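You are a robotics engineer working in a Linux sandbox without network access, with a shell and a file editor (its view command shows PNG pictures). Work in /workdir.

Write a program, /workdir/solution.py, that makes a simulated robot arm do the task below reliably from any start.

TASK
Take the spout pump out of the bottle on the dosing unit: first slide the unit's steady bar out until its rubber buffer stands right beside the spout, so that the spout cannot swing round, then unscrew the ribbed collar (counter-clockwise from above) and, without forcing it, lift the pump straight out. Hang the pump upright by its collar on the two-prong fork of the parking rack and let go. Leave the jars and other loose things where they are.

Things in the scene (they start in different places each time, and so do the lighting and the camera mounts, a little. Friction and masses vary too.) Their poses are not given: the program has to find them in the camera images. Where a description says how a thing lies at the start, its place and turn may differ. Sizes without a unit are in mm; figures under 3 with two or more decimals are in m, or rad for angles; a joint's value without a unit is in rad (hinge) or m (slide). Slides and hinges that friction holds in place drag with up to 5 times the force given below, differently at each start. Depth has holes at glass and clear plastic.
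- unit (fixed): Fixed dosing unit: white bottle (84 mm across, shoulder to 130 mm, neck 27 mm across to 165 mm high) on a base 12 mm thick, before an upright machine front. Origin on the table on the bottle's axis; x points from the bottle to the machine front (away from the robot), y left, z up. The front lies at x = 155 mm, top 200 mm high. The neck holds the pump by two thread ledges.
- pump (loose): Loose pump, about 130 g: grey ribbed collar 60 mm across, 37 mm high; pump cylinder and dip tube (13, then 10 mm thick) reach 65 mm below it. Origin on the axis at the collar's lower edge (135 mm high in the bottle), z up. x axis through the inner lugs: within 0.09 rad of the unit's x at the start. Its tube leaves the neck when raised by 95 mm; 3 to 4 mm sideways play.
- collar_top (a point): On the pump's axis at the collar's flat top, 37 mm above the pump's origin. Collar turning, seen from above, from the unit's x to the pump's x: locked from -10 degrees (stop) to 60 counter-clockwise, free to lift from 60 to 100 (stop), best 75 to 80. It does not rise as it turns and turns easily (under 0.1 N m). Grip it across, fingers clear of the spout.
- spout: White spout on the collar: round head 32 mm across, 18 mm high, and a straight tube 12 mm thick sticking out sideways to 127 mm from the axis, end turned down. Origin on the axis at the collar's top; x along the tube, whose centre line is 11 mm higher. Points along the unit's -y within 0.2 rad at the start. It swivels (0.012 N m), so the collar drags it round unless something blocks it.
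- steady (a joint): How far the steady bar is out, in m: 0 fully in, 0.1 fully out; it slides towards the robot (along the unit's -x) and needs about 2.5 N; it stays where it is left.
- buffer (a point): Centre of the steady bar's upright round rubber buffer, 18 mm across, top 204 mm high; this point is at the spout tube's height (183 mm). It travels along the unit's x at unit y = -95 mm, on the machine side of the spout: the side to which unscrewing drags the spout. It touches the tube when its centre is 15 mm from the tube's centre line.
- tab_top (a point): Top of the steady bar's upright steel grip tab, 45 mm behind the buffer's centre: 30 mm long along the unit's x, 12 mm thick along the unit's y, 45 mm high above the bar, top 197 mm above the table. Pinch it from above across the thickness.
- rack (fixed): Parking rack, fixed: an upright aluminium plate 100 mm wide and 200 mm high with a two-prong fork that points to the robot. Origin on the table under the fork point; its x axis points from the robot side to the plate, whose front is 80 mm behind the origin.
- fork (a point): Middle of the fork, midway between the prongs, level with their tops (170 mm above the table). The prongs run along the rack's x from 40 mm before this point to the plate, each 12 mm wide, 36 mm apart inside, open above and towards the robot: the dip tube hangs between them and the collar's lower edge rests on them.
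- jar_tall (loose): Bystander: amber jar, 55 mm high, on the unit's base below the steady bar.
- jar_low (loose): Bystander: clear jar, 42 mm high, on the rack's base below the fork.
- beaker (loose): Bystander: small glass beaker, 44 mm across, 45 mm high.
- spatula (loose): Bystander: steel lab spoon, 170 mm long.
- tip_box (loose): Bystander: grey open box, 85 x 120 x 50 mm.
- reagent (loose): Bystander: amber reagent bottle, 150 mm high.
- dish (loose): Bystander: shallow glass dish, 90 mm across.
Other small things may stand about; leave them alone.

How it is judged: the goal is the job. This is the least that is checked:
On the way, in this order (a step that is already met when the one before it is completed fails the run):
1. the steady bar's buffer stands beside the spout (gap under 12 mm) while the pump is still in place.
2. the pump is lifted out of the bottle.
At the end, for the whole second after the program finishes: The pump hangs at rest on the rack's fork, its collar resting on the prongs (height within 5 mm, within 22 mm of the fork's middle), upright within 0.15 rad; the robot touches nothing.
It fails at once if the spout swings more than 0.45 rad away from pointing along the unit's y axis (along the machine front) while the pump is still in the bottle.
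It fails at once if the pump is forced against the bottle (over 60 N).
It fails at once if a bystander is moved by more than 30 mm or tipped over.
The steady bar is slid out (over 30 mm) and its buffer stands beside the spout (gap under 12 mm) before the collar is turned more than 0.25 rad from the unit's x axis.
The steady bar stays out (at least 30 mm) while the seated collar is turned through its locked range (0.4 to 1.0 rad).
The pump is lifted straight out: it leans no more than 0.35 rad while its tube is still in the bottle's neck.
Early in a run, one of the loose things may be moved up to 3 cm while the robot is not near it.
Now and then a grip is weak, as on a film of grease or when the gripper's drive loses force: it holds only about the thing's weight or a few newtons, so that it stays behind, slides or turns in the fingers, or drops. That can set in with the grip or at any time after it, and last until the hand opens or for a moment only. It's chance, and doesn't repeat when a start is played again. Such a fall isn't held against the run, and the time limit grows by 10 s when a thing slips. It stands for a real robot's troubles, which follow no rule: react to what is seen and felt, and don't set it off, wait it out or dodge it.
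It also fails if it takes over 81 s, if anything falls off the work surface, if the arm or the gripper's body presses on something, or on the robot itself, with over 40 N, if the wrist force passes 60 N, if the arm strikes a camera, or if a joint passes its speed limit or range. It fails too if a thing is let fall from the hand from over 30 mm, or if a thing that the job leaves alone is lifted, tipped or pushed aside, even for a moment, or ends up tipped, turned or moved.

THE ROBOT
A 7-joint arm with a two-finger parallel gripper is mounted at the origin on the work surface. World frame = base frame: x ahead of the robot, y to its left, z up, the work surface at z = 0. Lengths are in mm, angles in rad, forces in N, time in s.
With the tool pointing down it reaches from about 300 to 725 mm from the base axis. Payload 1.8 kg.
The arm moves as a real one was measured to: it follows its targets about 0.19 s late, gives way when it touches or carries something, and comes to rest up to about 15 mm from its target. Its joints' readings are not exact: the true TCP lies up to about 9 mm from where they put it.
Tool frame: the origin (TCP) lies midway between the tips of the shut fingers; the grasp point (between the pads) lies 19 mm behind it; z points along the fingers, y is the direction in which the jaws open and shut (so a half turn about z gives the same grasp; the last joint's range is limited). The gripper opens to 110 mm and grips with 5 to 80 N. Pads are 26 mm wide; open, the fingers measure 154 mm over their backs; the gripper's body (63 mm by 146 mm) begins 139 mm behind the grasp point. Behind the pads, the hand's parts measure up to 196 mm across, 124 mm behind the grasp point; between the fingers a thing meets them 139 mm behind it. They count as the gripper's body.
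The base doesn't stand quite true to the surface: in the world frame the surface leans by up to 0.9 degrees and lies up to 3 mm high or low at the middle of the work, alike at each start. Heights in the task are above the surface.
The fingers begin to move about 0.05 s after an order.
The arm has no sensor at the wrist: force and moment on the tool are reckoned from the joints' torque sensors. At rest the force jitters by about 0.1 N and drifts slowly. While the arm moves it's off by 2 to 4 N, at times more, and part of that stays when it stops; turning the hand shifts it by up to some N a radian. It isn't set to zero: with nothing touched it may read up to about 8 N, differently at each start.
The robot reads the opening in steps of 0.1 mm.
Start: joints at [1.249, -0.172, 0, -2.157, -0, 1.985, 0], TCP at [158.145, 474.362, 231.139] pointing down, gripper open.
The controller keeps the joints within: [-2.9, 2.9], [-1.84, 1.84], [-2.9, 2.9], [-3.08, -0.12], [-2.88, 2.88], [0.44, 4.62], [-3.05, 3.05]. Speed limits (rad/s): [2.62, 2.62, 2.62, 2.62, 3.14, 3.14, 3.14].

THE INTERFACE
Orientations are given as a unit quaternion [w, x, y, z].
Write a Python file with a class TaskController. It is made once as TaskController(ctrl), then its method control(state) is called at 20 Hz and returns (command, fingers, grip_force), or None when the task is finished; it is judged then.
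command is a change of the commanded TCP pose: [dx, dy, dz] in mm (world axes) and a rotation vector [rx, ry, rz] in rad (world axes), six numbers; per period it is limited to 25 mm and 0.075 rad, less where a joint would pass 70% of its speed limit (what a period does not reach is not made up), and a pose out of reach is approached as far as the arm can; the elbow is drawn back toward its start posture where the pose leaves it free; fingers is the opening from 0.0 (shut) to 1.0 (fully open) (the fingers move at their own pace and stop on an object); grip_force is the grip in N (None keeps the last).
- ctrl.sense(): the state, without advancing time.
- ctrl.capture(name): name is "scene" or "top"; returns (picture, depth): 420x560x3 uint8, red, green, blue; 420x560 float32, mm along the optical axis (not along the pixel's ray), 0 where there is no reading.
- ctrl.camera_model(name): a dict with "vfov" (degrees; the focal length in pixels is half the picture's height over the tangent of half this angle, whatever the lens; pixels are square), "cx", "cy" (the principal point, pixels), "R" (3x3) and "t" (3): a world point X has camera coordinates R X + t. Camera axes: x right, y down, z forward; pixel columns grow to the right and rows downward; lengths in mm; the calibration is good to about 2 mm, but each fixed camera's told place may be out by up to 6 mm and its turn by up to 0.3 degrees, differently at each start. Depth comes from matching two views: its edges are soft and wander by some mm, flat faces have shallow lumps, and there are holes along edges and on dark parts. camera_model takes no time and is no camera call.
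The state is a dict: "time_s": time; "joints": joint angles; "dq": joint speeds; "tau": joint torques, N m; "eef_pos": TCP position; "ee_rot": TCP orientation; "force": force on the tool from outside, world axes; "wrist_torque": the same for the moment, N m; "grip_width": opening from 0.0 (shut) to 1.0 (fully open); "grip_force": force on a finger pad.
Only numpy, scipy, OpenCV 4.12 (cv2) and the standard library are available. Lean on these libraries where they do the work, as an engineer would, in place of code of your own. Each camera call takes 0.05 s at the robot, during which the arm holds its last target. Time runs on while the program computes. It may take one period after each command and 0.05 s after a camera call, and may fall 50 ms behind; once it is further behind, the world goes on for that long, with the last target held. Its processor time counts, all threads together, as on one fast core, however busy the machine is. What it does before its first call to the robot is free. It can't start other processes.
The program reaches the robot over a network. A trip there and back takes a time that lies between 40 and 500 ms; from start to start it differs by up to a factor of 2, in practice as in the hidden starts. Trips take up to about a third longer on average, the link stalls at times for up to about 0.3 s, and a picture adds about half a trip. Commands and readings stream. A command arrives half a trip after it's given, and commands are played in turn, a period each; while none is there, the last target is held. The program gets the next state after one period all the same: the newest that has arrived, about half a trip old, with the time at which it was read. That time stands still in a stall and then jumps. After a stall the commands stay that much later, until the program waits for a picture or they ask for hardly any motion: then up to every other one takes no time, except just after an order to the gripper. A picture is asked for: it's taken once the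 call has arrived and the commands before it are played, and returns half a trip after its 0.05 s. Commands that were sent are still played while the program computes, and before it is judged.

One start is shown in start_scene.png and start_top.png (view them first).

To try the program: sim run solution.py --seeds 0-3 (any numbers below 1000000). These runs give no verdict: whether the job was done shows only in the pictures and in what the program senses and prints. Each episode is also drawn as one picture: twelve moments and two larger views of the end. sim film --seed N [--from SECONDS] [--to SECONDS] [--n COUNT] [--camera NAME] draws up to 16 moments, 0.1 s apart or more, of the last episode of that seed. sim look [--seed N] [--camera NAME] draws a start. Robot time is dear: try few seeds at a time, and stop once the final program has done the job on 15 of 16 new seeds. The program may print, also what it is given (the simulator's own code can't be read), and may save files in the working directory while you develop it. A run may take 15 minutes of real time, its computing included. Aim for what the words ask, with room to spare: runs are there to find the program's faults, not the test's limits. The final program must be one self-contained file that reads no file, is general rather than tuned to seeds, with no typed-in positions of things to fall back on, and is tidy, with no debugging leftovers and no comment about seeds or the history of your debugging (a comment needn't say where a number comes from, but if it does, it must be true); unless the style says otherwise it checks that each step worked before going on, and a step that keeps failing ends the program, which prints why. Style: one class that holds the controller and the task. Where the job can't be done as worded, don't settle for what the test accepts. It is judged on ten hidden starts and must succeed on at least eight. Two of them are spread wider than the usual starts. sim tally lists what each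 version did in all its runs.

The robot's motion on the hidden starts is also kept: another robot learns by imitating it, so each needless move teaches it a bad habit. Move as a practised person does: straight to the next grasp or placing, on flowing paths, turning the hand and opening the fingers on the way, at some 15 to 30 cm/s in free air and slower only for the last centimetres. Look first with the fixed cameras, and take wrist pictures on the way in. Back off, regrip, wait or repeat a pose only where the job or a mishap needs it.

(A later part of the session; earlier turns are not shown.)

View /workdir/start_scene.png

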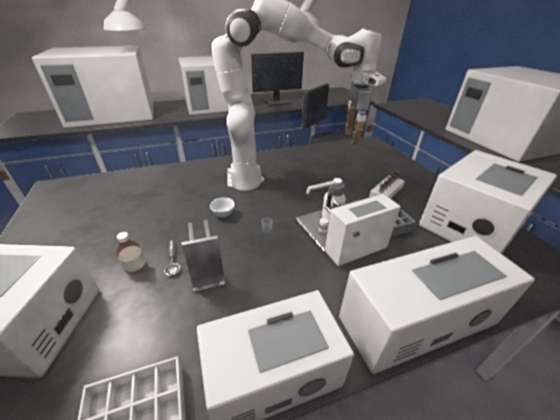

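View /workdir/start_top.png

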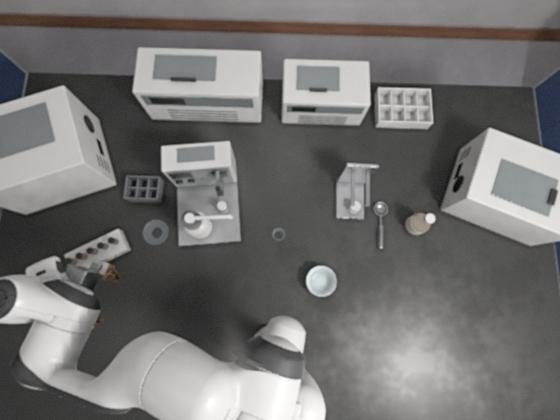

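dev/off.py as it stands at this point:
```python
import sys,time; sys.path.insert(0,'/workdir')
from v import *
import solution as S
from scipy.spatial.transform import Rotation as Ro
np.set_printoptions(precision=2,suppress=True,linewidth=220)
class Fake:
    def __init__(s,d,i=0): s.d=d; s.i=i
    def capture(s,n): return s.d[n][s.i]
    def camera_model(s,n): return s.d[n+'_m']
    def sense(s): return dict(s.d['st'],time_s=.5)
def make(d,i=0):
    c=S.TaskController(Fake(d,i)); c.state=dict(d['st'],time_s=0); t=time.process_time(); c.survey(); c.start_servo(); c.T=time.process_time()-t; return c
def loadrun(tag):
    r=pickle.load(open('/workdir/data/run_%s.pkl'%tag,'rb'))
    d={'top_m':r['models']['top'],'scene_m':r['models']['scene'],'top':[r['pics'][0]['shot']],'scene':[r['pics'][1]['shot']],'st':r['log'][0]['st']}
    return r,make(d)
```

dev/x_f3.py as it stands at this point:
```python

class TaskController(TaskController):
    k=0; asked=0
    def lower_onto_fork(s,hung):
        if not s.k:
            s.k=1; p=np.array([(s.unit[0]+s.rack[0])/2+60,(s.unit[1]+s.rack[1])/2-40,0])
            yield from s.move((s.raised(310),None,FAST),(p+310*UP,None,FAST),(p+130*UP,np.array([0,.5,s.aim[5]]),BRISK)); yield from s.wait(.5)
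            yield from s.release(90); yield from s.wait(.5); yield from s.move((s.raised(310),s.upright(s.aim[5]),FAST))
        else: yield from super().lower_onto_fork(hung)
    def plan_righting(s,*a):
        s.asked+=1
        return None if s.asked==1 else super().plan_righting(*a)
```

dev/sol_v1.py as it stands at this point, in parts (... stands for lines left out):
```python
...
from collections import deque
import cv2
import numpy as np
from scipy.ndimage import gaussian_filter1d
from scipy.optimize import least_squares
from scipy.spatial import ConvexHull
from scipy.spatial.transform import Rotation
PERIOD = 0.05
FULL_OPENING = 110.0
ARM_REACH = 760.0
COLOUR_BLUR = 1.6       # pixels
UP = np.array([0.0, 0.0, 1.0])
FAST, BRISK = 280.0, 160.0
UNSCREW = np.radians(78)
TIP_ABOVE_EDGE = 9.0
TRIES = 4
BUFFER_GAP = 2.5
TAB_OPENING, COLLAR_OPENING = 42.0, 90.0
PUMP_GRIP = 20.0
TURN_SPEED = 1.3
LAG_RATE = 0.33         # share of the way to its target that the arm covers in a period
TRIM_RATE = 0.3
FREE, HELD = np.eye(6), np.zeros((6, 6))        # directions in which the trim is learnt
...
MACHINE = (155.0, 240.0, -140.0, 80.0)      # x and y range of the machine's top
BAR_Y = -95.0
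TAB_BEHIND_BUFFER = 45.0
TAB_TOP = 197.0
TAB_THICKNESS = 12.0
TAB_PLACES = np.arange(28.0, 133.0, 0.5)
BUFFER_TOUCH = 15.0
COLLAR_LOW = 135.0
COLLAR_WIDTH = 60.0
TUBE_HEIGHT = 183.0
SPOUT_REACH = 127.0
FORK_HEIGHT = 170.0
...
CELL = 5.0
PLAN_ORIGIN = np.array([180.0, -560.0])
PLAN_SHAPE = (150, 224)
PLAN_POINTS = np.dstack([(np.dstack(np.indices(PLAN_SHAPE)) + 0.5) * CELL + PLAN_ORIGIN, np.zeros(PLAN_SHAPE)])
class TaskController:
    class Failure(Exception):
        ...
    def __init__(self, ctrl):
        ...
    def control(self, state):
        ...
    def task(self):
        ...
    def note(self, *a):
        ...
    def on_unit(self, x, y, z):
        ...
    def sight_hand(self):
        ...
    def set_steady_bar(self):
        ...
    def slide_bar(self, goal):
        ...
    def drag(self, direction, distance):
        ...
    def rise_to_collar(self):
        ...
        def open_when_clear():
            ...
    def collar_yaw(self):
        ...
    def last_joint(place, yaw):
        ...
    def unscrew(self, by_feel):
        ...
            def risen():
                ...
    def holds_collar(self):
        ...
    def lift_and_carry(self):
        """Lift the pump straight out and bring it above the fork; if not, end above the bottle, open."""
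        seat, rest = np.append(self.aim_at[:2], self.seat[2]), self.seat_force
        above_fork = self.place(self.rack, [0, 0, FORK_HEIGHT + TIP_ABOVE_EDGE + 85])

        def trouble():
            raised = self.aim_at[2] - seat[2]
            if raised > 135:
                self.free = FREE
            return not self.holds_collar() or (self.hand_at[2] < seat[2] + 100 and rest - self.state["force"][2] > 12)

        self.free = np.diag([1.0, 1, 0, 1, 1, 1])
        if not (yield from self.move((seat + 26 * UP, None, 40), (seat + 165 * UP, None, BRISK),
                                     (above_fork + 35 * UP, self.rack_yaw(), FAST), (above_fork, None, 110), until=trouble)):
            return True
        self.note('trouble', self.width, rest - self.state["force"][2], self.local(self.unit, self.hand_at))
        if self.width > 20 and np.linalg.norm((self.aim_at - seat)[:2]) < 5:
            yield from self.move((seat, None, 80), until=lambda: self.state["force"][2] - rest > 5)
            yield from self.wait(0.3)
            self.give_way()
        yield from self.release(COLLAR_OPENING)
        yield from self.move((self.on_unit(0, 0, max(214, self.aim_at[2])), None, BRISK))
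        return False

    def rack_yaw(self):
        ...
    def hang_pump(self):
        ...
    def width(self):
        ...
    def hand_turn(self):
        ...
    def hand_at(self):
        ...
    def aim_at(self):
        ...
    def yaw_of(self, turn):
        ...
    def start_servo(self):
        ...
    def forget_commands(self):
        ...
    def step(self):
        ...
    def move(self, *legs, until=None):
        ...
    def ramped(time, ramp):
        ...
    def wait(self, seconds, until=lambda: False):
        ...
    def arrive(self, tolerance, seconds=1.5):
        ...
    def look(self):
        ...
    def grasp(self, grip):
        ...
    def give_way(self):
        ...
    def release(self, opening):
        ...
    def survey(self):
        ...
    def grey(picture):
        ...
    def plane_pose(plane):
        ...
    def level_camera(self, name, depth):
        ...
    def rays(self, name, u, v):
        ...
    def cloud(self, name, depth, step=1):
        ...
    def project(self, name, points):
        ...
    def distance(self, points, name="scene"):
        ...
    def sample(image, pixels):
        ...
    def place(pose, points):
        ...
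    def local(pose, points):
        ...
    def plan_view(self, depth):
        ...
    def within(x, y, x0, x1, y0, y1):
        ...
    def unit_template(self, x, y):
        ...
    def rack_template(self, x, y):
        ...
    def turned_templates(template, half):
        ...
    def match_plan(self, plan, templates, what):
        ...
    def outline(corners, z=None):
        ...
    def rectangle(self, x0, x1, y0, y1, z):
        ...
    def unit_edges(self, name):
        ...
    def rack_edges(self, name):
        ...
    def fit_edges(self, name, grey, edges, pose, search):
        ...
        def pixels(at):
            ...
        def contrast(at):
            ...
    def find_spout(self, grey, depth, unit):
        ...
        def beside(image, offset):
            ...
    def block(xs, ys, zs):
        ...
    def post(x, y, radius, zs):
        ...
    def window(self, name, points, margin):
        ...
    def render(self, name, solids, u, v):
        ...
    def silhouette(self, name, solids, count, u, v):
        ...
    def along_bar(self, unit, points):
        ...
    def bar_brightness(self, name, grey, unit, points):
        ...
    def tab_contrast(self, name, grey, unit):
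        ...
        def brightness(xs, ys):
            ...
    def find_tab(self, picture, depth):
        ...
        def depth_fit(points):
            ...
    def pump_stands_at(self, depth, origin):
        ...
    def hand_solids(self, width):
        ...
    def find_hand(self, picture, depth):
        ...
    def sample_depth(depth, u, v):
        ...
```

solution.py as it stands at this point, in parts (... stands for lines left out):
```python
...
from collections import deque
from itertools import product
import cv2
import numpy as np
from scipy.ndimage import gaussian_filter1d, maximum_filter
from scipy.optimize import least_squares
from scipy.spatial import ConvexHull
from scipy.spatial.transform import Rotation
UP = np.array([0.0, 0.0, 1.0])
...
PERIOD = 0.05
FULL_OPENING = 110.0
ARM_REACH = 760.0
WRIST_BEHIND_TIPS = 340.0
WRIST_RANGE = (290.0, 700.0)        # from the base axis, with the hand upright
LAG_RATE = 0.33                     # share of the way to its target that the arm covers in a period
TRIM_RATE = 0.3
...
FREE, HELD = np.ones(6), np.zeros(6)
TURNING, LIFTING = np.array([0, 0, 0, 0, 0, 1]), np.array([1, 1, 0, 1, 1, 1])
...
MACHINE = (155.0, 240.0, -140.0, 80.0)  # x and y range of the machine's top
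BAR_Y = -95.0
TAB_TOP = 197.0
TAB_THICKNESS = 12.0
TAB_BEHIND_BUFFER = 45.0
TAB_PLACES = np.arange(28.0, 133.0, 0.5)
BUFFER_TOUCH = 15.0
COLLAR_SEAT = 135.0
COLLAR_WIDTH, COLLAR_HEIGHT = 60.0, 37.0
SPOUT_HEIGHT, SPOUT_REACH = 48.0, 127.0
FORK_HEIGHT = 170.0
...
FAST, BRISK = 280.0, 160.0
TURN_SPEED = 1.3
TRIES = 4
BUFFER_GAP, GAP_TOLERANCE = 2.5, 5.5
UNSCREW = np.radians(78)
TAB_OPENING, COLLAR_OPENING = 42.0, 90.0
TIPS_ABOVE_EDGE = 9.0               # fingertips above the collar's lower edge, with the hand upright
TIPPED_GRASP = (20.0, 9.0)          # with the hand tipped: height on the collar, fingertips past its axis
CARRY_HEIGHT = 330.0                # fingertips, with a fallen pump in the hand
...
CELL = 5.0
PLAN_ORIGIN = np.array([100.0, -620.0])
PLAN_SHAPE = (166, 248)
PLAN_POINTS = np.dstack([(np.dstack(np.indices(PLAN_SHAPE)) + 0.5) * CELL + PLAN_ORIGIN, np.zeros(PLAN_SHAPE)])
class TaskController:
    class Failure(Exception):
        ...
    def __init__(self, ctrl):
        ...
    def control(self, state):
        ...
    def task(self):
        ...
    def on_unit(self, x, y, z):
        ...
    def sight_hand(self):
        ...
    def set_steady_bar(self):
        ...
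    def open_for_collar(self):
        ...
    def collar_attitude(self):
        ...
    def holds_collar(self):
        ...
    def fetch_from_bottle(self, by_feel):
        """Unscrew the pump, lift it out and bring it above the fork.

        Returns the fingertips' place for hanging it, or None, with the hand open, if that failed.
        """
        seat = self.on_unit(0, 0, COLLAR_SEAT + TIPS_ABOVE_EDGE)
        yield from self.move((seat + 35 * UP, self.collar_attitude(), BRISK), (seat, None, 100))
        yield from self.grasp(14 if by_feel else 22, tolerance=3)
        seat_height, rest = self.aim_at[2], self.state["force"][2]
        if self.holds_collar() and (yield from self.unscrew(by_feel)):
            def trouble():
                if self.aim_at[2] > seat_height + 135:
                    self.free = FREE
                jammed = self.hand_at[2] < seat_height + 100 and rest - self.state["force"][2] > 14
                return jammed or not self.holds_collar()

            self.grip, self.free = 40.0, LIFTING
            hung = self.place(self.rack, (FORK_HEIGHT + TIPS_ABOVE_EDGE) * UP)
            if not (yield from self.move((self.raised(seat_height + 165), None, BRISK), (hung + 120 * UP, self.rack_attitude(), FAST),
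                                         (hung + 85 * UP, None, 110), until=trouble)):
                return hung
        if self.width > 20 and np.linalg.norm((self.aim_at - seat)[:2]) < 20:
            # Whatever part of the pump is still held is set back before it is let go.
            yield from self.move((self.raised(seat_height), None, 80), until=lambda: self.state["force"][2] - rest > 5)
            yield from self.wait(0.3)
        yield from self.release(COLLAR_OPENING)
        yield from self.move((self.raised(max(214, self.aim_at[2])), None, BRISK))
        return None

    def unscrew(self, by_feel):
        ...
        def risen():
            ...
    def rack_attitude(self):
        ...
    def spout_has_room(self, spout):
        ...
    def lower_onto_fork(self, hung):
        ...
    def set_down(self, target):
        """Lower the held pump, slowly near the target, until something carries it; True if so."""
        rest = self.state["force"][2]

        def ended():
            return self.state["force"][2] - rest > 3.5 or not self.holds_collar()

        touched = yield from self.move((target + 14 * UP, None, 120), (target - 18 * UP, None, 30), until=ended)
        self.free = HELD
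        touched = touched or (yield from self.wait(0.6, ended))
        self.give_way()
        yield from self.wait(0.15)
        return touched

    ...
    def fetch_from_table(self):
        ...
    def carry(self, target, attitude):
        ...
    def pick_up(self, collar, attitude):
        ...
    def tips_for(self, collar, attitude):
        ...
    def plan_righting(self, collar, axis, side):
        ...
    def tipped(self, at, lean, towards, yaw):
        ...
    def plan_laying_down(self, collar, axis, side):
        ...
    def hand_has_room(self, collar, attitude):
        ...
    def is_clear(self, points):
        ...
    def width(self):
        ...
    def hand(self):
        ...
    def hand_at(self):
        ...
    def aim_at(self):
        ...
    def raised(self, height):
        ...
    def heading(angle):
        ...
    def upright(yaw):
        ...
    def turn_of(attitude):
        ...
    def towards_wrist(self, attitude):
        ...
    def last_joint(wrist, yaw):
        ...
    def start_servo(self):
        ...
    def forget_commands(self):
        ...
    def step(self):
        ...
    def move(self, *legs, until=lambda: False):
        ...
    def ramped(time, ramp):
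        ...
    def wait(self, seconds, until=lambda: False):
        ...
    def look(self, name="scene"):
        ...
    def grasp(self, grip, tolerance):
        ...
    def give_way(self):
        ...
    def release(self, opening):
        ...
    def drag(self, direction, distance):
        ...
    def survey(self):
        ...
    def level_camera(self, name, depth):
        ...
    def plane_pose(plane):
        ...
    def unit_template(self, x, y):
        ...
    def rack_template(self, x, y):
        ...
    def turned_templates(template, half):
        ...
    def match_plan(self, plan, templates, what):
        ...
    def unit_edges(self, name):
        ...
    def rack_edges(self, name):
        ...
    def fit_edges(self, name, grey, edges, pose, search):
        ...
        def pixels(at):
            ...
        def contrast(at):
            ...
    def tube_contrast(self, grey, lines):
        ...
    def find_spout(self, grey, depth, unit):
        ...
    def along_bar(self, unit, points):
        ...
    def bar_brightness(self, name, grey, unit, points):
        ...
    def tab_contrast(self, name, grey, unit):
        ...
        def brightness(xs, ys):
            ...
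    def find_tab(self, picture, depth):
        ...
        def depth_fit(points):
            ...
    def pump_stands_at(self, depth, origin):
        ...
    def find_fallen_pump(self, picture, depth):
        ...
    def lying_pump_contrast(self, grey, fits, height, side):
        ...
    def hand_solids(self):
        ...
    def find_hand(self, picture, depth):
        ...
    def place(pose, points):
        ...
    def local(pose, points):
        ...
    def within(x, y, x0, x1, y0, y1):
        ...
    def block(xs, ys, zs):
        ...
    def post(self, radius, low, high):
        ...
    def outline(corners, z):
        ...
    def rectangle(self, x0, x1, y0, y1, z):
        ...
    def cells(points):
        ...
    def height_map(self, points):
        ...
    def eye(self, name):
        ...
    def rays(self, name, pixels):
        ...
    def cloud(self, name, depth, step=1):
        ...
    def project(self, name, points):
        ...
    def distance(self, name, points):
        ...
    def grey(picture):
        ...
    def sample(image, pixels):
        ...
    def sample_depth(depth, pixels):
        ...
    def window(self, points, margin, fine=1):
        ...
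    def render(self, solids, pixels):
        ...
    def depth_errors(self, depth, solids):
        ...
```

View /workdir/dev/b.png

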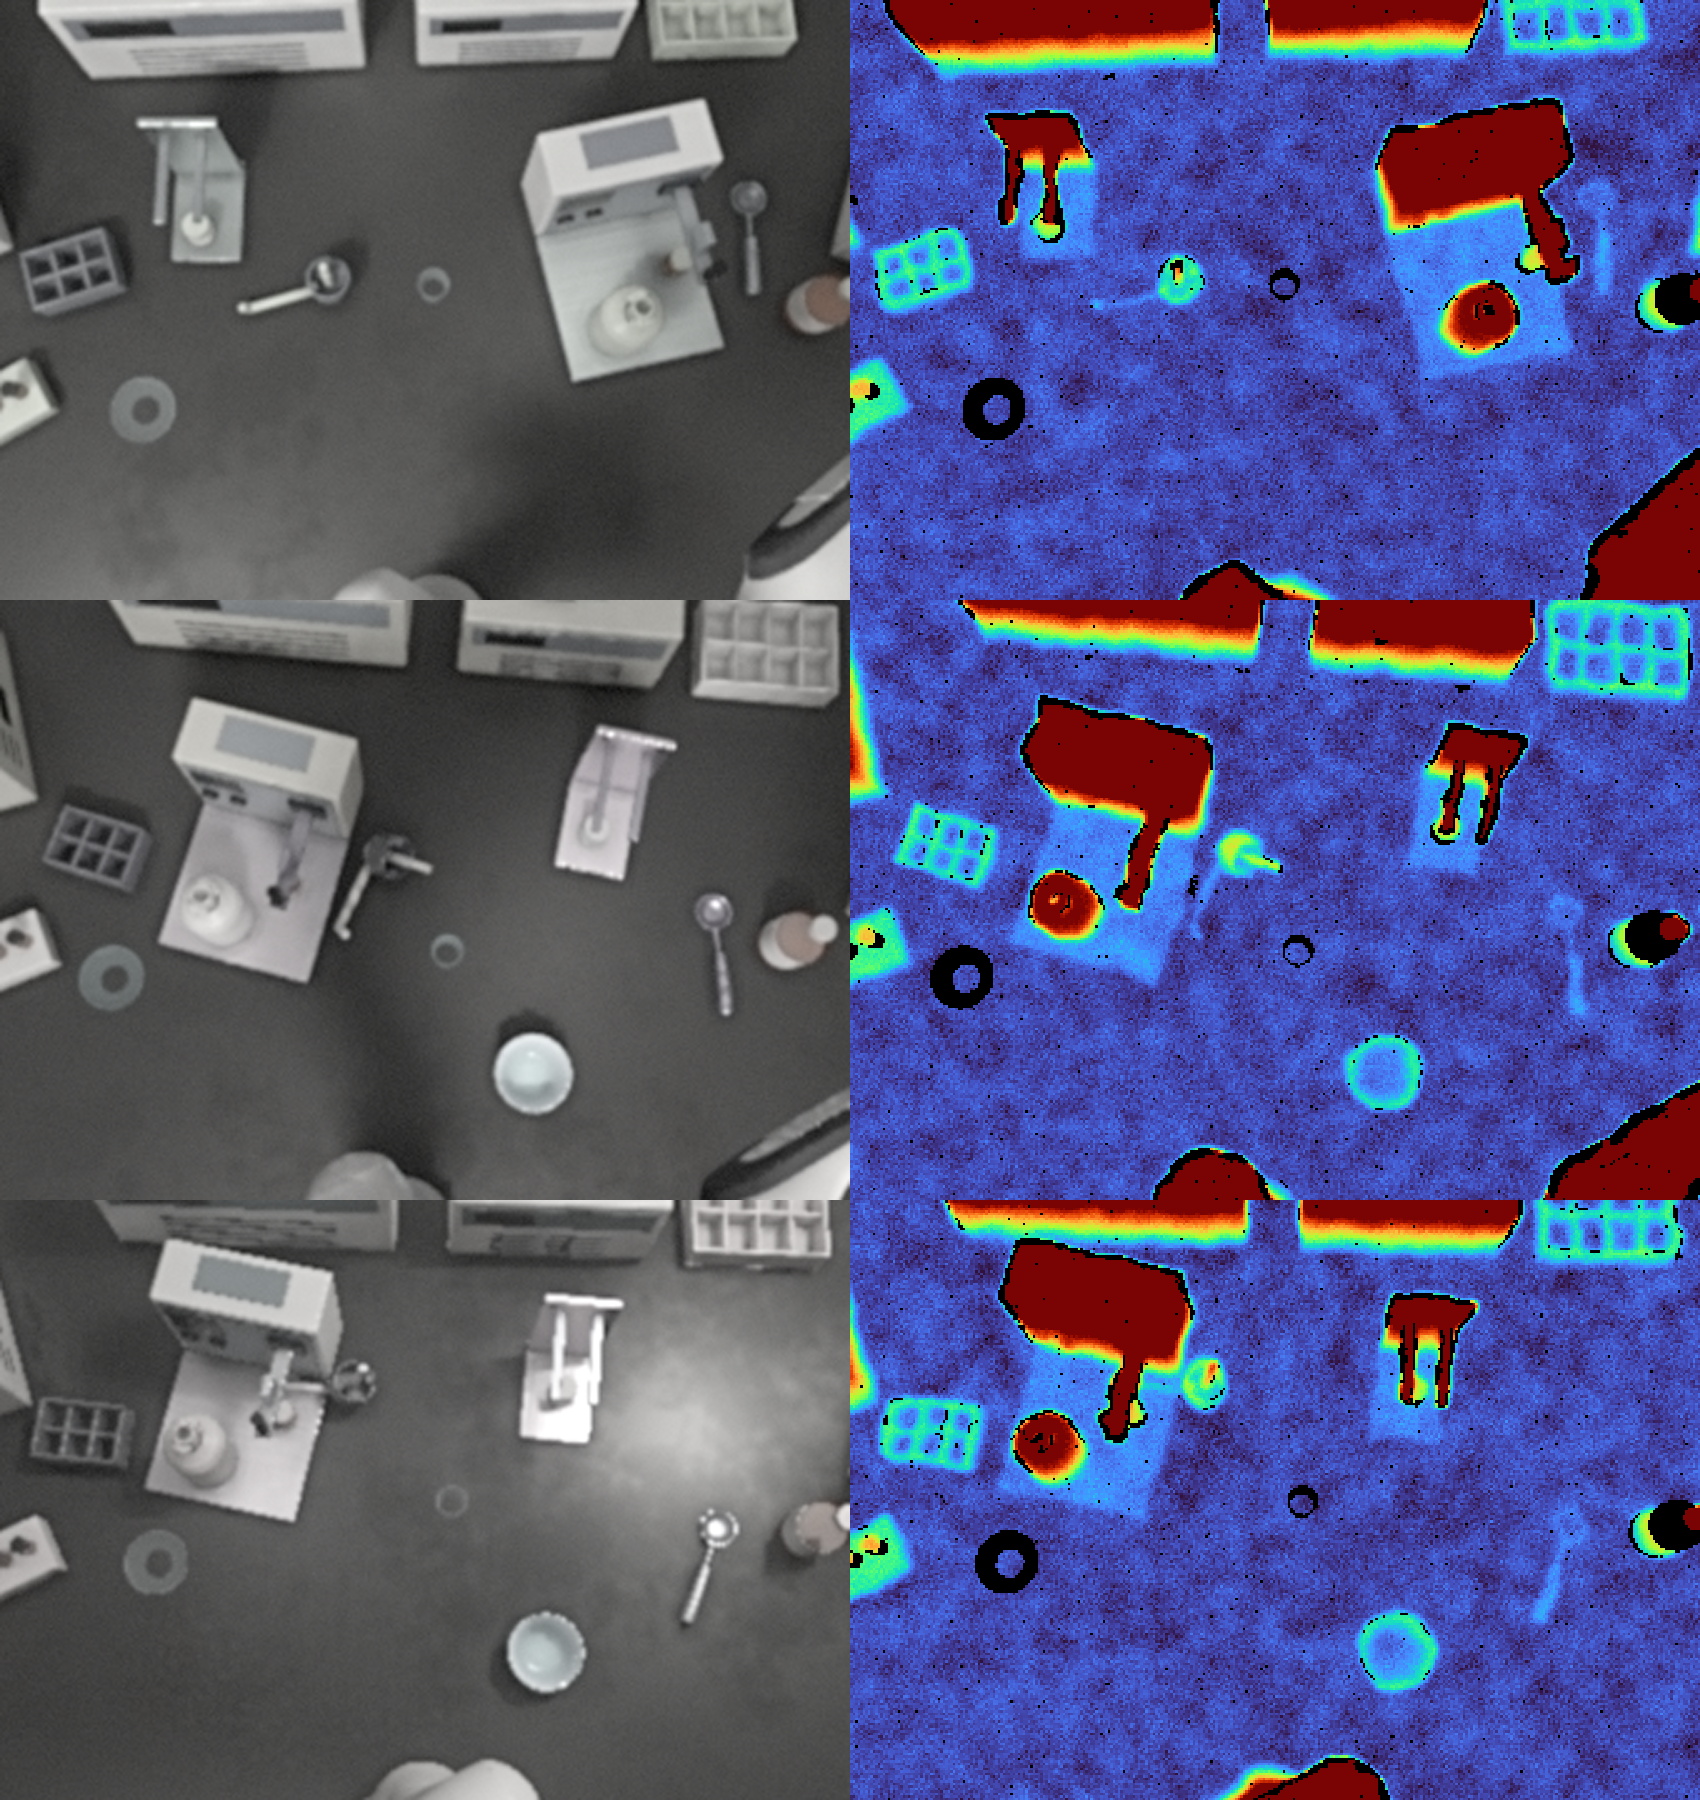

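```bash
cd /workdir; cat > dev/o6.py <<'E'
from off import *
from scipy.optimize import minimize
UP=S.UP
def lines(c,x,y,h,ax,p,side,sl):
    m=np.array([x,y,h]); up=c.heading(ax)*np.cos(p)-UP*np.sin(p); sw=side*c.heading(ax+np.pi/2)
    return m-up*np.arange(30,84,5.)[:,None], m+28*up+(sw*np.cos(sl)-UP*np.sin(sl))*np.arange(30,116,8.)[:,None],m,up
ims=[]
for tag in ('d76335','e43825','e48812','f91547','f43825','f68201'):
    r,c=loadrun(tag); P=[p for p in r['pics'] if p['name']=='top'][-1]; pic,dep=P['shot']; d=cv2.medianBlur(dep,3); W=cloud(d,c.cams['top'])
    new=(d>0)&(c.first_depth-d>20)&(abs(W[...,2]-65)<40)&(W[...,0]>350); n,l,st,_=cv2.connectedComponentsWithStats(cv2.morphologyEx(new.astype(np.uint8),cv2.MORPH_OPEN,np.ones((4,4))))
    k=1+st[1:,4].argmax(); L=W[l==k]; print(tag,st[1:,4],np.percentile(L[:,2],[10,50,80,95,100]),L.mean(0),np.median(L,0))
    row=[]
    for name,(pc,dd) in (('top',P['shot']),('scene',[p for p in r['pics'] if p['name']=='scene'][-1]['shot'])):
        q=c.project(name,L.mean(0)); v,u=np.mgrid[q[1]-35:q[1]+35:1/4.2,q[0]-35:q[0]+35:1/4.2]; uv=np.dstack([u,v])
        row.append(np.clip(c.sample(pc,uv)[...,::-1]*1.3,0,255).astype(np.uint8))
        if name=='top': row.append(zcol(c.sample_depth(cloud(dd,c.cams['top'])[...,2].astype(np.float32),uv),c.sample_depth(dd,uv),0,110))
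    ims.append(np.vstack(row))
cv2.imwrite('/workdir/dev/a.png',np.hstack(ims))
E
python3 dev/o6.py
```

View /workdir/dev/a.png

```text
d76335 [200] [24.73 47.5  57.41 64.28 67.09] [671.32 285.1   45.36] [669.35 283.84  47.5 ]
e43825 [211] [  30.84   46.99   63.6    71.92 1276.86] [ 520.63 -203.27   59.84] [ 525.29 -201.09   46.99]
e48812 [ 59 207] [24.58 39.28 57.61 83.53 93.47] [ 577.19 -184.31   43.28] [ 577.14 -181.24   39.28]
f91547 [222] [22.62 34.   38.18 53.95 82.86] [464.66 132.05  34.7 ] [464.87 131.3   34.  ]
f43825 [248] [27.19 42.85 54.07 60.96 63.23] [502.38  54.66  42.87] [499.92  57.84  42.85]
f68201 [289] [25.41 40.34 50.28 79.41 93.65] [588.09 118.69  41.98] [587.37 118.27  40.34]
Traceback (most recent call last):
  File "/workdir/dev/o6.py", line 17, in <module>
    ims.append(np.vstack(row))
               ~~~~~~~~~^^^^^
ValueError: all the input array dimensions except for the concatenation axis must match exactly, but along dimension 1, the array at index 0 has size 295 and the array at index 2 has size 294
```

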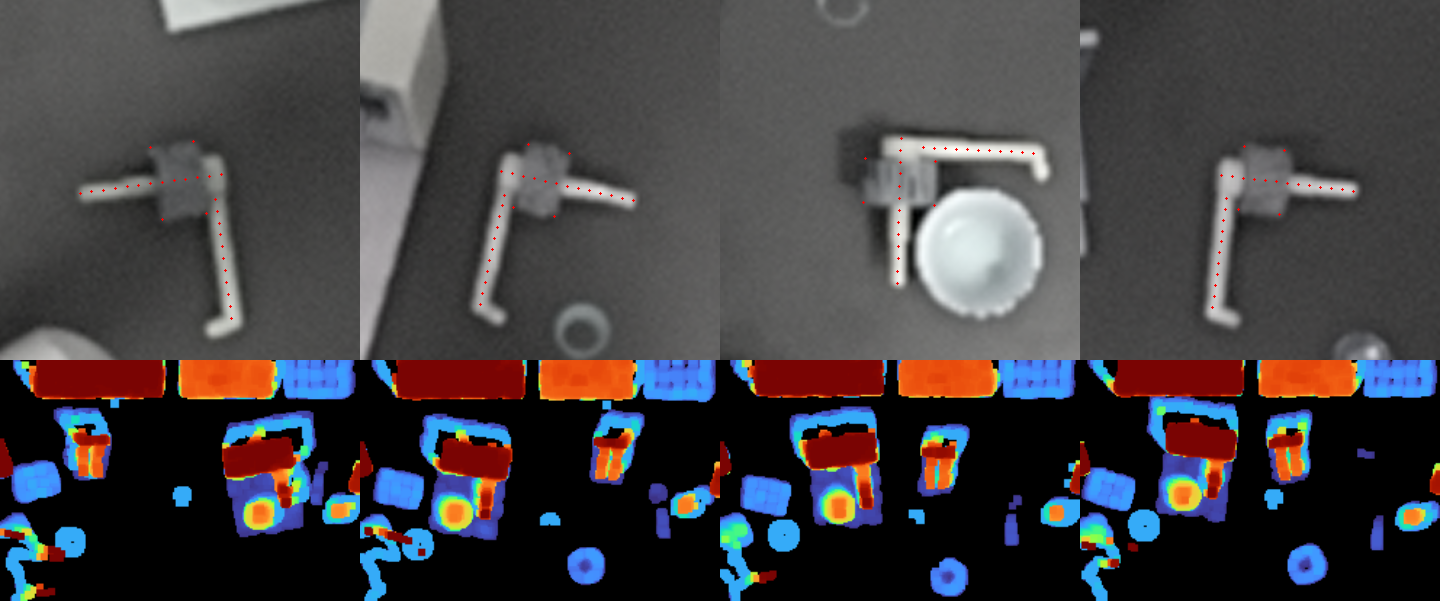

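```bash
cd /workdir; python3 - <<'E'
s=open('dev/x_f3.py').read()
s=s.replace("p=np.array([(s.unit[0]+s.rack[0])/2+60,(s.unit[1]+s.rack[1])/2-40,0])","p=np.array([560,(s.unit[1]+s.rack[1])/2+(-20 if s.unit[1]>0 else 60),0])")
s=s.replace("(p+310*UP,None,FAST),(p+130*UP,np.array([0,.5,s.aim[5]]),BRISK)","(p+310*UP,np.array([1.,0,s.aim[5]])*[-1,1,1]*[.85,1,1],FAST),(p+62*UP,None,BRISK)")
s=s.replace("(s.raised(310),s.upright(s.aim[5]),FAST)","(s.raised(310),None,FAST),(s.raised(315),s.upright(s.aim[5]),FAST)")
open('dev/x_f3.py','w').write(s)
E
python3 dev/mk.py dev/x_f3.py; sim run dev/run.py --seeds 4,15 | grep -v -E "printed|drag|tab seen"
```

```text
seed 4: ran (59.33 s, 0.94 s of it while the program computed)
  peaks (forces smoothed over 0.04 s; joint_speed as a share of its limit): {'wrist_N': 13.27, 'joint_speed': 0.64}
    tag 43825 unit [397.83 289.26  -0.17] rack [ 557.92 -232.05   -0.13] spout 0.036 tab 124.0 trip 0.15
    3.77 [49] hand True [-9.02 -1.16 -6.48]
    5.72 [88] grasp [123.88 -97.27 166.55] 9.939 lat 0.45
    11.50 [194] hand True [-0.17  1.81  2.15]
    13.10 [226] grasp [ -0.45  -1.   141.29] 57.355 lat 0.25
    15.88 [282] unscrew True 78.297 [  0.51   2.5  150.15] -2.213
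    26.55 [489] stands 0.0 287.21152
    26.55 [489] stands 0.159 12.106445
    The pump has fallen.
    29.92 [550] fallen (array([580.65,  10.13,  27.91]), np.float64(4.155), 1)
    34.02 [618] hand True [ 1.83  3.57 -0.76]
    37.12 [680] grasp [ 227.25 -244.97   18.92] 56.838 lat 0.25
    37.12 [680] pick True [580.65  10.13  27.91] [ 0.    0.   -2.13] [-0.08 -0.62  0.01] [ 0.  0. -0.] [ 0.03  0.33 -0.02 -2.09  0.02  2.43  2.12]
    42.77 [793] down True [ 4.24 -0.01 -3.07] 56.838 [-0.02  0.15 -0.02 -2.36  0.02  2.52  1.56]
    48.08 [899] grasp [ 158.11 -277.36   23.88] 56.631 lat 0.4
    48.08 [899] pick True [502.5 -17.5  30. ] [-0.02 -0.61 -1.61] [4.28 1.57 1.26] [-0.01 -0.01 -0.  ] [-0.41  0.31  0.06 -2.19  0.72  2.17  0.73]
    54.25 [1014] hand True [ 1.03 -1.58  1.28]
    56.24 [1054] down True [ 3.16 -0.24 -2.59] 54.974 [-0.37 -0.08 -0.27 -2.49  1.64  2.47 -2.23]
    57.89 [1081] stands 0.546 -14.368378
    The pump hangs on the fork.
seed 15: ran (57.86 s, 0.64 s of it while the program computed)
  peaks (forces smoothed over 0.04 s; joint_speed as a share of its limit): {'wrist_N': 9.52, 'joint_speed': 0.63}
    tag 68201 unit [476.96 324.84  -0.18] rack [ 576.8  -174.52   -0.06] spout 0.152 tab 130.0 trip 0.14
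    3.81 [52] hand True [ -5.35   1.75 -11.49]
    5.45 [85] grasp [127.01 -97.87 168.38] 9.939 lat 0.25
    10.60 [177] hand True [0.88 0.25 2.96]
    12.85 [222] grasp [  0.8   -0.1  144.79] 57.459 lat 0.25
    15.44 [274] unscrew True 77.728 [  2.81   2.52 153.43] -2.54
    25.96 [479] stands 0.0 286.0672
    25.96 [479] stands 0.128 19.265259
    The pump has fallen.
    29.32 [538] fallen (array([574.63,  69.83,  29.7 ]), np.float64(4.6450000000000005), 1)
    32.66 [596] hand True [-1.31  1.67  0.18]
    35.82 [659] grasp [ 142.38 -232.36   20.57] 56.838 lat 0.3
    35.82 [659] pick True [574.63  69.83  29.7 ] [0.  0.  1.5] [-0.06  0.59 -0.13] [ 0. -0. -0.] [ 0.19  0.31 -0.08 -2.11  0.05  2.43 -1.43]
    41.33 [769] down True [ 4.37  0.42 26.56] 56.838 [ 0.13  0.19 -0.02 -2.21  0.01  2.42 -0.02]
    45.33 [849] grasp [ 119.17 -244.02   21.9 ] 56.216 lat 0.25
    45.33 [849] pick True [542.5  62.5  30. ] [-0.61 -0.07  0.11] [ 1.99  0.08 -0.72] [ 0.  0. -0.] [ 0.28  0.2  -0.21 -2.79 -0.14  3.61  0.12]
    52.77 [992] hand True [ 2.    0.68 -0.36]
    54.77 [1032] down True [ 2.19  2.33 -9.15] 56.216 [-0.2  -0.09 -0.33 -2.51  1.67  2.5   0.9 ]
    56.42 [1059] stands 0.567 12.5703125
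    The pump hangs on the fork.
seed 4 drawn, picture: /workdir/pics/film_52_4.png
seed 15 drawn, picture: /workdir/pics/film_52_15.png
2 run
```

```bash
cd /workdir; python3 - <<'E'
import pickle,numpy as np,glob
L=pickle.load(open('data/run_68201.pkl','rb'))['log']
for i in range(742,775,2): print(i,'%.1f %.1f %.1f'%(L[i]['aim'][2],L[i]['st']['eef_pos'][2],L[i]['st']['force'][2]),end=' | ')
print()
for f in glob.glob('data/run_[0-9]*.pkl')+['data/run_e71383.pkl']:
    r=pickle.load(open(f,'rb')); L=r['log']; a=r['pics'][-2]['i']; b=r['pics'][-1]['i']
    if b-a>75 or b-a<45: continue
    F=np.array([l['st']['force'][2] for l in L[a:b]]); F-=F[0]; z=np.array([l['st']['eef_pos'][2] for l in L[a:b]]); k=np.argmax(F>3.5); zc=z[k]
    print(f[-10:],'max before %.1f'%F[:np.argmax(z<zc+2)].max(),'F',F[k-3:k+9].round(1),'z',(z[k-4:k+5]-zc).round(1))
E
```

View /workdir/pics/film_52_4.png

```text
742 97.1 131.6 1.4 | 744 97.1 116.7 1.3 | 746 97.1 104.5 0.6 | 748 97.1 96.5 -0.9 | 750 96.5 93.0 0.1 | 752 92.5 92.9 0.0 | 754 83.8 94.0 0.7 | 756 72.2 95.1 0.1 | 758 60.2 95.9 0.4 | 760 49.1 95.7 1.3 | 762 41.2 92.9 1.0 | 764 36.9 85.9 1.1 | 766 76.7 76.7 2.5 | 768 76.7 60.6 0.6 | 770 76.7 47.5 -0.2 | 772 76.7 38.1 -0.2 | 774 77.4 36.9 -2.1 | 
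_88317.pkl max before 0.5 F [-0.3 -0.  -0.4 12.8  2.8  6.9  5.9  8.3  8.9  8.8  8.8  8.8] z [4.  3.1 1.8 0.6 0.  0.3 0.2 0.2 0.2]
Traceback (most recent call last):
  File "<stdin>", line 9, in <module>
ValueError: zero-size array to reduction operation maximum which has no identity
```

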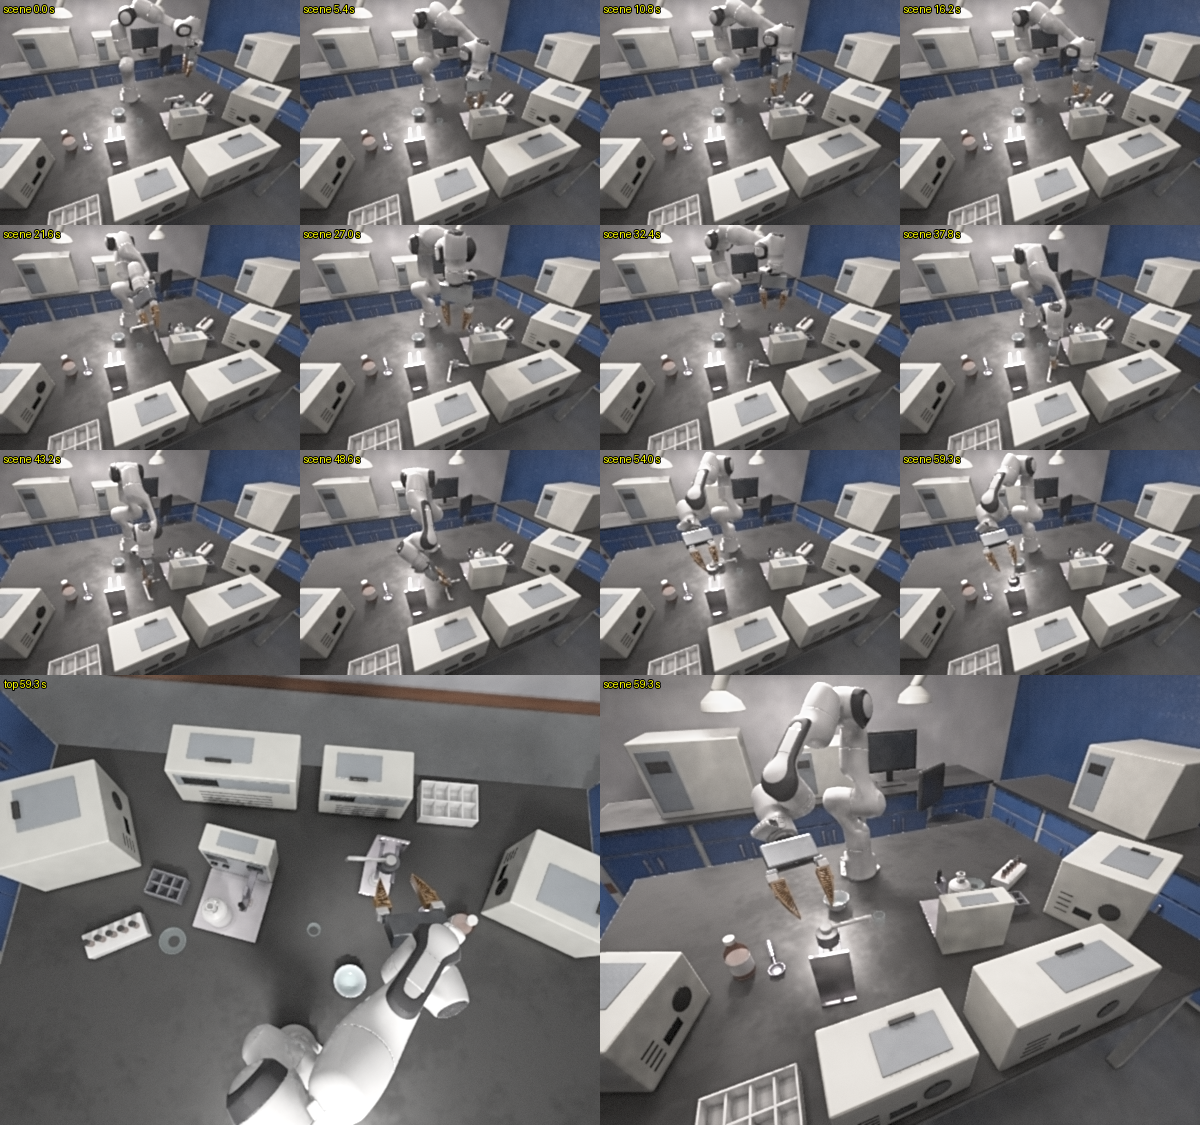

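```bash
cd /workdir; python3 - <<'E'
s=open('solution.py').read()
def rep(a,b):
    global s
    assert s.count(a)==1,a
    s=s.replace(a,b)
rep('''        rest = self.state["force"][2]

        def ended():
            return self.state["force"][2] - rest > 3.5 or not self.holds_collar()
''','''        rest, heights = self.state["force"][2], {}

        def ended():
            heights[self.state["time_s"]] = self.hand_at[2]
            stopped = np.ptp(list(heights.values())[-3:]) < 1.2
            return (stopped and self.state["force"][2] - rest > 3.5) or not self.holds_collar()
''')
rep('''        seat_height, rest = self.aim_at[2], self.state["force"][2]
''','''        seat, rest = self.aim_at, self.state["force"][2]
''')
rep("self.move((self.raised(seat_height), None, 80)","self.move((seat, None, 80)")
s=s.replace("seat_height","seat[2]")
open('solution.py','w').write(s)
E
awk 'length>120{print FILENAME": "FNR": "length}' solution.py | wc -l; sed -n 1,345p solution.py
```

```text
20
"""Take the spout pump out of the dosing unit's bottle and hang it on the parking rack.

The fixtures are found in both fixed cameras. Before each grasp or placing the scene camera
also finds the orange fingers, which ties the arm's readings to the picture.

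Lengths are in mm and angles in rad. The "table frame" is the world as a camera sees it,
levelled on the work surface; the "arm frame" is the world as the joint readings give it.
A fixture's pose is (x, y, yaw). The hand's attitude is (lean x, lean y, yaw): it points down,
turned by the yaw, and is then tipped so that the wrist moves towards the lean.
"""
from collections import deque
from itertools import product

import cv2
import numpy as np
from scipy.ndimage import gaussian_filter1d, maximum_filter
from scipy.optimize import least_squares
from scipy.spatial import ConvexHull
from scipy.spatial.transform import Rotation

UP = np.array([0.0, 0.0, 1.0])

# The robot.
PERIOD = 0.05
FULL_OPENING = 110.0
ARM_REACH = 760.0
WRIST_BEHIND_TIPS = 340.0
WRIST_RANGE = (290.0, 700.0)        # from the base axis, with the hand upright
LAG_RATE = 0.33                     # share of the way to its target that the arm covers in a period
TRIM_RATE = 0.3

# In which of the hand's six directions the trim is learnt.
FREE, HELD = np.ones(6), np.zeros(6)
TURNING, LIFTING = np.array([0, 0, 0, 0, 0, 1]), np.array([1, 1, 0, 1, 1, 1])

# The unit, the pump and the rack, each in its own frame.
MACHINE = (155.0, 240.0, -140.0, 80.0)  # x and y range of the machine's top
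BAR_Y = -95.0
TAB_TOP = 197.0
TAB_THICKNESS = 12.0
TAB_BEHIND_BUFFER = 45.0
TAB_PLACES = np.arange(28.0, 133.0, 0.5)
BUFFER_TOUCH = 15.0
COLLAR_SEAT = 135.0
COLLAR_WIDTH, COLLAR_HEIGHT = 60.0, 37.0
SPOUT_HEIGHT, SPOUT_REACH = 48.0, 127.0
FORK_HEIGHT = 170.0

# How the job is done.
FAST, BRISK = 280.0, 160.0
TURN_SPEED = 1.3
TRIES = 4
BUFFER_GAP, GAP_TOLERANCE = 2.5, 5.5
UNSCREW = np.radians(78)
TAB_OPENING, COLLAR_OPENING = 42.0, 90.0
TIPS_ABOVE_EDGE = 9.0               # fingertips above the collar's lower edge, with the hand upright
TIPPED_GRASP = (20.0, 9.0)          # with the hand tipped: height on the collar, fingertips past its axis
CARRY_HEIGHT = 330.0                # fingertips, with a fallen pump in the hand

# The plan view of the work surface.
CELL = 5.0
PLAN_ORIGIN = np.array([100.0, -620.0])
PLAN_SHAPE = (166, 248)
PLAN_POINTS = np.dstack([(np.dstack(np.indices(PLAN_SHAPE)) + 0.5) * CELL + PLAN_ORIGIN, np.zeros(PLAN_SHAPE)])


class TaskController:
    class Failure(Exception):
        """A step that cannot be made to work."""

    def __init__(self, ctrl):
        cv2.setNumThreads(1)
        self.ctrl = ctrl
        self.unit_templates = self.turned_templates(self.unit_template, 60)
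        self.rack_templates = self.turned_templates(self.rack_template, 26)
        self.cams = {}
        self.hand_seen = False
        self.opening, self.grip = FULL_OPENING, 20.0
        self.steps = self.task()

    def control(self, state):
        self.state = state
        try:
            return next(self.steps), self.opening / FULL_OPENING, self.grip
        except StopIteration:
            return None
        except self.Failure as reason:
            print(f"Stopped: {reason}.")
            return None

    # ---------------------------------------------------------------- the job

    def task(self):
        self.survey()
        self.start_servo()
        yield from self.set_steady_bar()
        fetch = self.fetch_from_bottle(by_feel=False)
        for _ in range(TRIES):
            hung = yield from fetch
            if hung is not None:
                yield from self.lower_onto_fork(hung)
            _, depth = yield from self.look()
            if self.pump_stands_at(depth, self.place(self.rack, FORK_HEIGHT * UP)):
                print("The pump hangs on the fork.")
                return
            if self.pump_stands_at(depth, self.on_unit(0, 0, COLLAR_SEAT)):
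                print("The pump is still in the bottle.")
                fetch = self.fetch_from_bottle(by_feel=True)
            else:
                print("The pump has fallen.")
                fetch = self.fetch_from_table()
        raise self.Failure(f"the pump is not on the fork after {TRIES} tries")

    def on_unit(self, x, y, z):
        return self.place(self.unit, [x, y, z])

    def sight_hand(self):
        """Look, and tie the arm frame to the picture; returns the picture and its depth."""
        for _ in range(TRIES):
            shot = yield from self.look()
            if self.find_hand(*shot):
                return shot
        raise self.Failure("the fingers are not to be seen")

    def set_steady_bar(self):
        """Slide the bar out to the spout; ends with the open hand above the collar."""
        goal = -BAR_Y * np.tan(self.spout) + (BUFFER_TOUCH + BUFFER_GAP) / np.cos(self.spout) + TAB_BEHIND_BUFFER
        for attempt in range(TRIES):
            self.opening = TAB_OPENING
            pinch = self.on_unit(self.tab_x - 3, BAR_Y, TAB_TOP - 27)
            yield from self.move((pinch + (55 if attempt else 68) * UP, self.upright(self.unit[2]), FAST))
            yield from self.sight_hand()
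            yield from self.move((pinch + 42 * UP, None, BRISK), (pinch, None, 100))
            yield from self.grasp(35, tolerance=4)
            if abs(self.width - TAB_THICKNESS) < 4.5:
                yield from self.drag(-self.heading(self.unit[2]), self.tab_x - goal)
            yield from self.release(TAB_OPENING)
            yield from self.move((self.raised(228), None, BRISK), (self.on_unit(0, 0, 214), self.collar_attitude(), BRISK),
                                 until=self.open_for_collar)
            self.tab_x = self.find_tab(*(yield from self.sight_hand()))
            if self.tab_x < goal + GAP_TOLERANCE:
                return
            print(f"The steady bar is {self.tab_x - goal:.0f} mm short.")
        raise self.Failure("the steady bar does not come out to the spout")

    def open_for_collar(self):
        if self.aim_at[2] > 215:
            self.opening = COLLAR_OPENING

    def collar_attitude(self):
        """How to grip the collar so that both fingers stay clear of the spout throughout the turn."""
        yaw = self.unit[2] + self.spout + (np.pi - UNSCREW) / 2
        return self.upright(yaw if abs(self.last_joint(self.unit, yaw + UNSCREW)) < 2.88 else yaw - np.pi)

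    def holds_collar(self):
        return abs(self.width - COLLAR_WIDTH) < 7

    def fetch_from_bottle(self, by_feel):
        """Unscrew the pump, lift it out and bring it above the fork.

        Returns the fingertips' place for hanging it, or None, with the hand open, if that failed.
        """
        seat = self.on_unit(0, 0, COLLAR_SEAT + TIPS_ABOVE_EDGE)
        yield from self.move((seat + 35 * UP, self.collar_attitude(), BRISK), (seat, None, 100))
        yield from self.grasp(14 if by_feel else 22, tolerance=3)
        seat, rest = self.aim_at, self.state["force"][2]
        if self.holds_collar() and (yield from self.unscrew(by_feel)):
            def trouble():
                if self.aim_at[2] > seat[2] + 135:
                    self.free = FREE
                jammed = self.hand_at[2] < seat[2] + 100 and rest - self.state["force"][2] > 14
                return jammed or not self.holds_collar()

            self.grip, self.free = 40.0, LIFTING
            hung = self.place(self.rack, (FORK_HEIGHT + TIPS_ABOVE_EDGE) * UP)
            if not (yield from self.move((self.raised(seat[2] + 165), None, BRISK), (hung + 120 * UP, self.rack_attitude(), FAST),
                                         (hung + 85 * UP, None, 110), until=trouble)):
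                return hung
        if self.width > 20 and np.linalg.norm((self.aim_at - seat)[:2]) < 20:
            # Whatever part of the pump is still held is set back before it is let go.
            yield from self.move((seat, None, 80), until=lambda: self.state["force"][2] - rest > 5)
            yield from self.wait(0.3)
        yield from self.release(COLLAR_OPENING)
        yield from self.move((self.raised(max(214, self.aim_at[2])), None, BRISK))
        return None

    def unscrew(self, by_feel):
        """Turn the held collar and pull lightly; True if the pump comes free in a sound grip.

        After a failed try the collar's turn is unknown, so it is turned by feel: under the pull, until it rises.
        """
        height, turned = self.aim_at[2], self.upright(self.hand[5] + UNSCREW)

        def risen():
            return self.hand_at[2] > height + 8.5   # the locked thread has about 5 mm of play

        if not by_feel:
            self.free = TURNING
            yield from self.move((self.aim_at, turned, 55))
            yield from self.wait(1.0, lambda: abs(self.hand[5] - turned[2]) < 0.3)
            self.aim[:2] = self.hand[:2]
        if self.state["grip_force"] < 0.6 * self.grip:
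            print("The grip is weak.")
            return False
        self.free = LIFTING
        loose = yield from self.move((self.raised(height + 20), None, 55), (self.raised(height + 28), None, 14), until=risen)
        loose = loose or (yield from self.wait(0.4, risen))
        if by_feel and not loose:
            self.free = TURNING
            loose = (yield from self.move((self.aim_at, turned, 25), until=risen)) or (yield from self.wait(0.6, risen))
        return loose and self.holds_collar()

    def rack_attitude(self):
        """The upright hand at the rack, turned no more than the spout and the last joint ask."""
        for turn in sorted(np.arange(-1.6, 1.61, 0.1), key=abs):
            spout, yaw = self.unit[2] + self.spout - np.pi / 2 + turn, self.aim[5] + turn
            if abs(self.last_joint(self.rack, yaw)) < 2.8 and self.spout_has_room(spout):
                return self.upright(yaw)
        raise self.Failure("there is no room for the spout at the rack")

    def spout_has_room(self, spout):
        """Whether the turned-down end of a hanging pump's spout, with this heading, is away from tall things."""
        end = self.place(self.rack, [0, 0, 0]) + (SPOUT_REACH - 6) * self.heading(spout)
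        return np.linalg.norm(self.tall_things - end, axis=1).min() > 35

    def lower_onto_fork(self, hung):
        """Lower the pump until the prongs carry it, let go and back away."""
        for _ in range(TRIES):
            yield from self.sight_hand()
            touched = yield from self.set_down(hung)
            if not self.holds_collar() or (touched and self.hand_at[2] < hung[2] + 32):
                break
            self.free = FREE
            yield from self.move((hung + 85 * UP, None, BRISK))
        else:
            raise self.Failure("the pump does not come to rest on the fork")
        yield from self.release(COLLAR_OPENING)
        yield from self.move((self.aim_at + 75 * self.towards_wrist(self.aim[3:]), None, BRISK))

    def set_down(self, target):
        """Lower the held pump, slowly near the target, until something carries it; True if so."""
        rest, heights = self.state["force"][2], {}

        def ended():
            heights[self.state["time_s"]] = self.hand_at[2]
            stopped = np.ptp(list(heights.values())[-3:]) < 1.2
            return (stopped and self.state["force"][2] - rest > 3.5) or not self.holds_collar()

        touched = yield from self.move((target + 14 * UP, None, 120), (target - 18 * UP, None, 30), until=ended)
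        self.free = HELD
        touched = touched or (yield from self.wait(0.6, ended))
        self.give_way()
        yield from self.wait(0.15)
        return touched

    # ---------------------------------------------------------------- a fallen pump

    def fetch_from_table(self):
        """Pick the pump up from its side and bring it, upright, above the fork; returns like fetch_from_bottle.

        The hand grips it tipped towards the spout's head, and is then as little tipped when the pump is upright.
        A pump that cannot be gripped like that where it lies is first laid down elsewhere.
        """
        aside = self.home * [1, np.sign(self.aim_at[1]), 0] + CARRY_HEIGHT * UP
        yield from self.move((self.raised(CARRY_HEIGHT), None, BRISK), (aside, self.upright(np.arctan2(aside[1], aside[0])), FAST))
        collar, axis, side = self.find_fallen_pump(*(yield from self.look("top")))
        plan = self.plan_righting(collar, axis, side)
        if plan is None:
            attitude, spot, spot_attitude, plan = self.plan_laying_down(collar, axis, side)
            if not (yield from self.pick_up(collar, attitude)):
                return None
            tips = self.tips_for(spot, spot_attitude)
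            if not (yield from self.carry(tips + 70 * UP, spot_attitude)):
                return None
            yield from self.set_down(tips)
            yield from self.release(COLLAR_OPENING)
            collar = spot
        attitude, hang_attitude = plan
        hung = self.tips_for(self.place(self.rack, (FORK_HEIGHT + TIPPED_GRASP[0]) * UP), hang_attitude)
        if (yield from self.pick_up(collar, attitude)) and (yield from self.carry(hung + 85 * UP, hang_attitude)):
            return hung
        return None

    def carry(self, target, attitude):
        """Take the held pump up, over everything and down to the target; False, with the hand open, if it is lost."""
        lost = yield from self.move((self.raised(CARRY_HEIGHT), None, FAST), (np.append(target[:2], CARRY_HEIGHT), attitude, FAST),
                                    (target, None, BRISK), until=lambda: not self.holds_collar())
        yield from self.release(COLLAR_OPENING) if lost else self.wait(0.3)
        return not lost

    def pick_up(self, collar, attitude):
        """Grip the lying pump's collar from above; if it is missed, open and rise again."""
        tips = self.tips_for(collar, attitude)
        self.opening = COLLAR_OPENING
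        if np.linalg.norm((self.aim_at - tips)[:2]) > 40:
            yield from self.move((tips * [1, 1, 0] + 260 * UP, attitude, FAST))
            self.find_hand(*(yield from self.look()))
        else:
            yield from self.move((self.aim_at + 60 * UP, None, BRISK), (tips + 75 * UP, attitude, BRISK))
        yield from self.move((tips + 60 * UP, None, BRISK), (tips, None, 70))
        yield from self.grasp(40, tolerance=3)
        held = self.holds_collar()
        if not held:
            yield from self.release(COLLAR_OPENING)
            yield from self.move((self.raised(CARRY_HEIGHT), None, FAST))
        self.free = FREE
        return held

    def tips_for(self, collar, attitude):
        """The fingertips' place for a grasp through this point of the pump's axis."""
        return collar - TIPPED_GRASP[1] * self.towards_wrist(attitude)

    def plan_righting(self, collar, axis, side):
        """Attitudes for gripping a lying pump and for hanging it, or None if there are none."""
        fork = self.place(self.rack, FORK_HEIGHT * UP)
        for lean, flip in product(np.radians([45, 55, 35]), (0, np.pi)):
            grasp = self.tipped(collar, lean, axis, axis + flip)
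            if grasp is None or not self.hand_has_room(collar, grasp):
                continue
            for towards in self.rack[2] + np.pi + np.radians(sorted(range(-100, 101, 20), key=abs)):
                hang = self.tipped(fork, np.pi / 2 - lean, towards, towards + flip + np.pi)
                if hang is not None and self.spout_has_room(towards - side * np.pi / 2):
                    return grasp, hang
        return None

    def tipped(self, at, lean, towards, yaw):
        """The attitude with this lean and yaw (up to full turns), or None if the arm cannot take it there."""
        wrist = at + WRIST_BEHIND_TIPS * np.sin(lean) * self.heading(towards)
        yaw += 2 * np.pi * np.round(self.last_joint(wrist, yaw) / (2 * np.pi))
        nearest = WRIST_RANGE[0] + 80 * lean    # a tipped hand has its wrist low, where the arm is cramped sooner
        if nearest < np.hypot(*wrist[:2]) < WRIST_RANGE[1] and abs(self.last_joint(wrist, yaw)) < 2.3:
            return np.append(lean * self.heading(towards)[:2], yaw)
        return None

    def plan_laying_down(self, collar, axis, side):
        """How to move a lying pump, with the hand upright, to the nearest free spot where it can be righted.

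        Returns the attitude for the grasp, the spot, the attitude there, and the plan for righting it.
        """
        grasps = {flip: self.tipped(collar, 0.0, 0.0, axis + flip) for flip in (0, np.pi)}
        grasps = {flip: grasp for flip, grasp in grasps.items() if grasp is not None and self.hand_has_room(collar, grasp)}
        if not grasps:
            raise self.Failure("the hand cannot get at the fallen pump")
        footprint = np.vstack([self.block(np.arange(-95, 56, 10), np.arange(-60, 61, 20), [0]),
                               self.block((8, 28, 48), side * np.arange(60, 141, 10), [0])])
```

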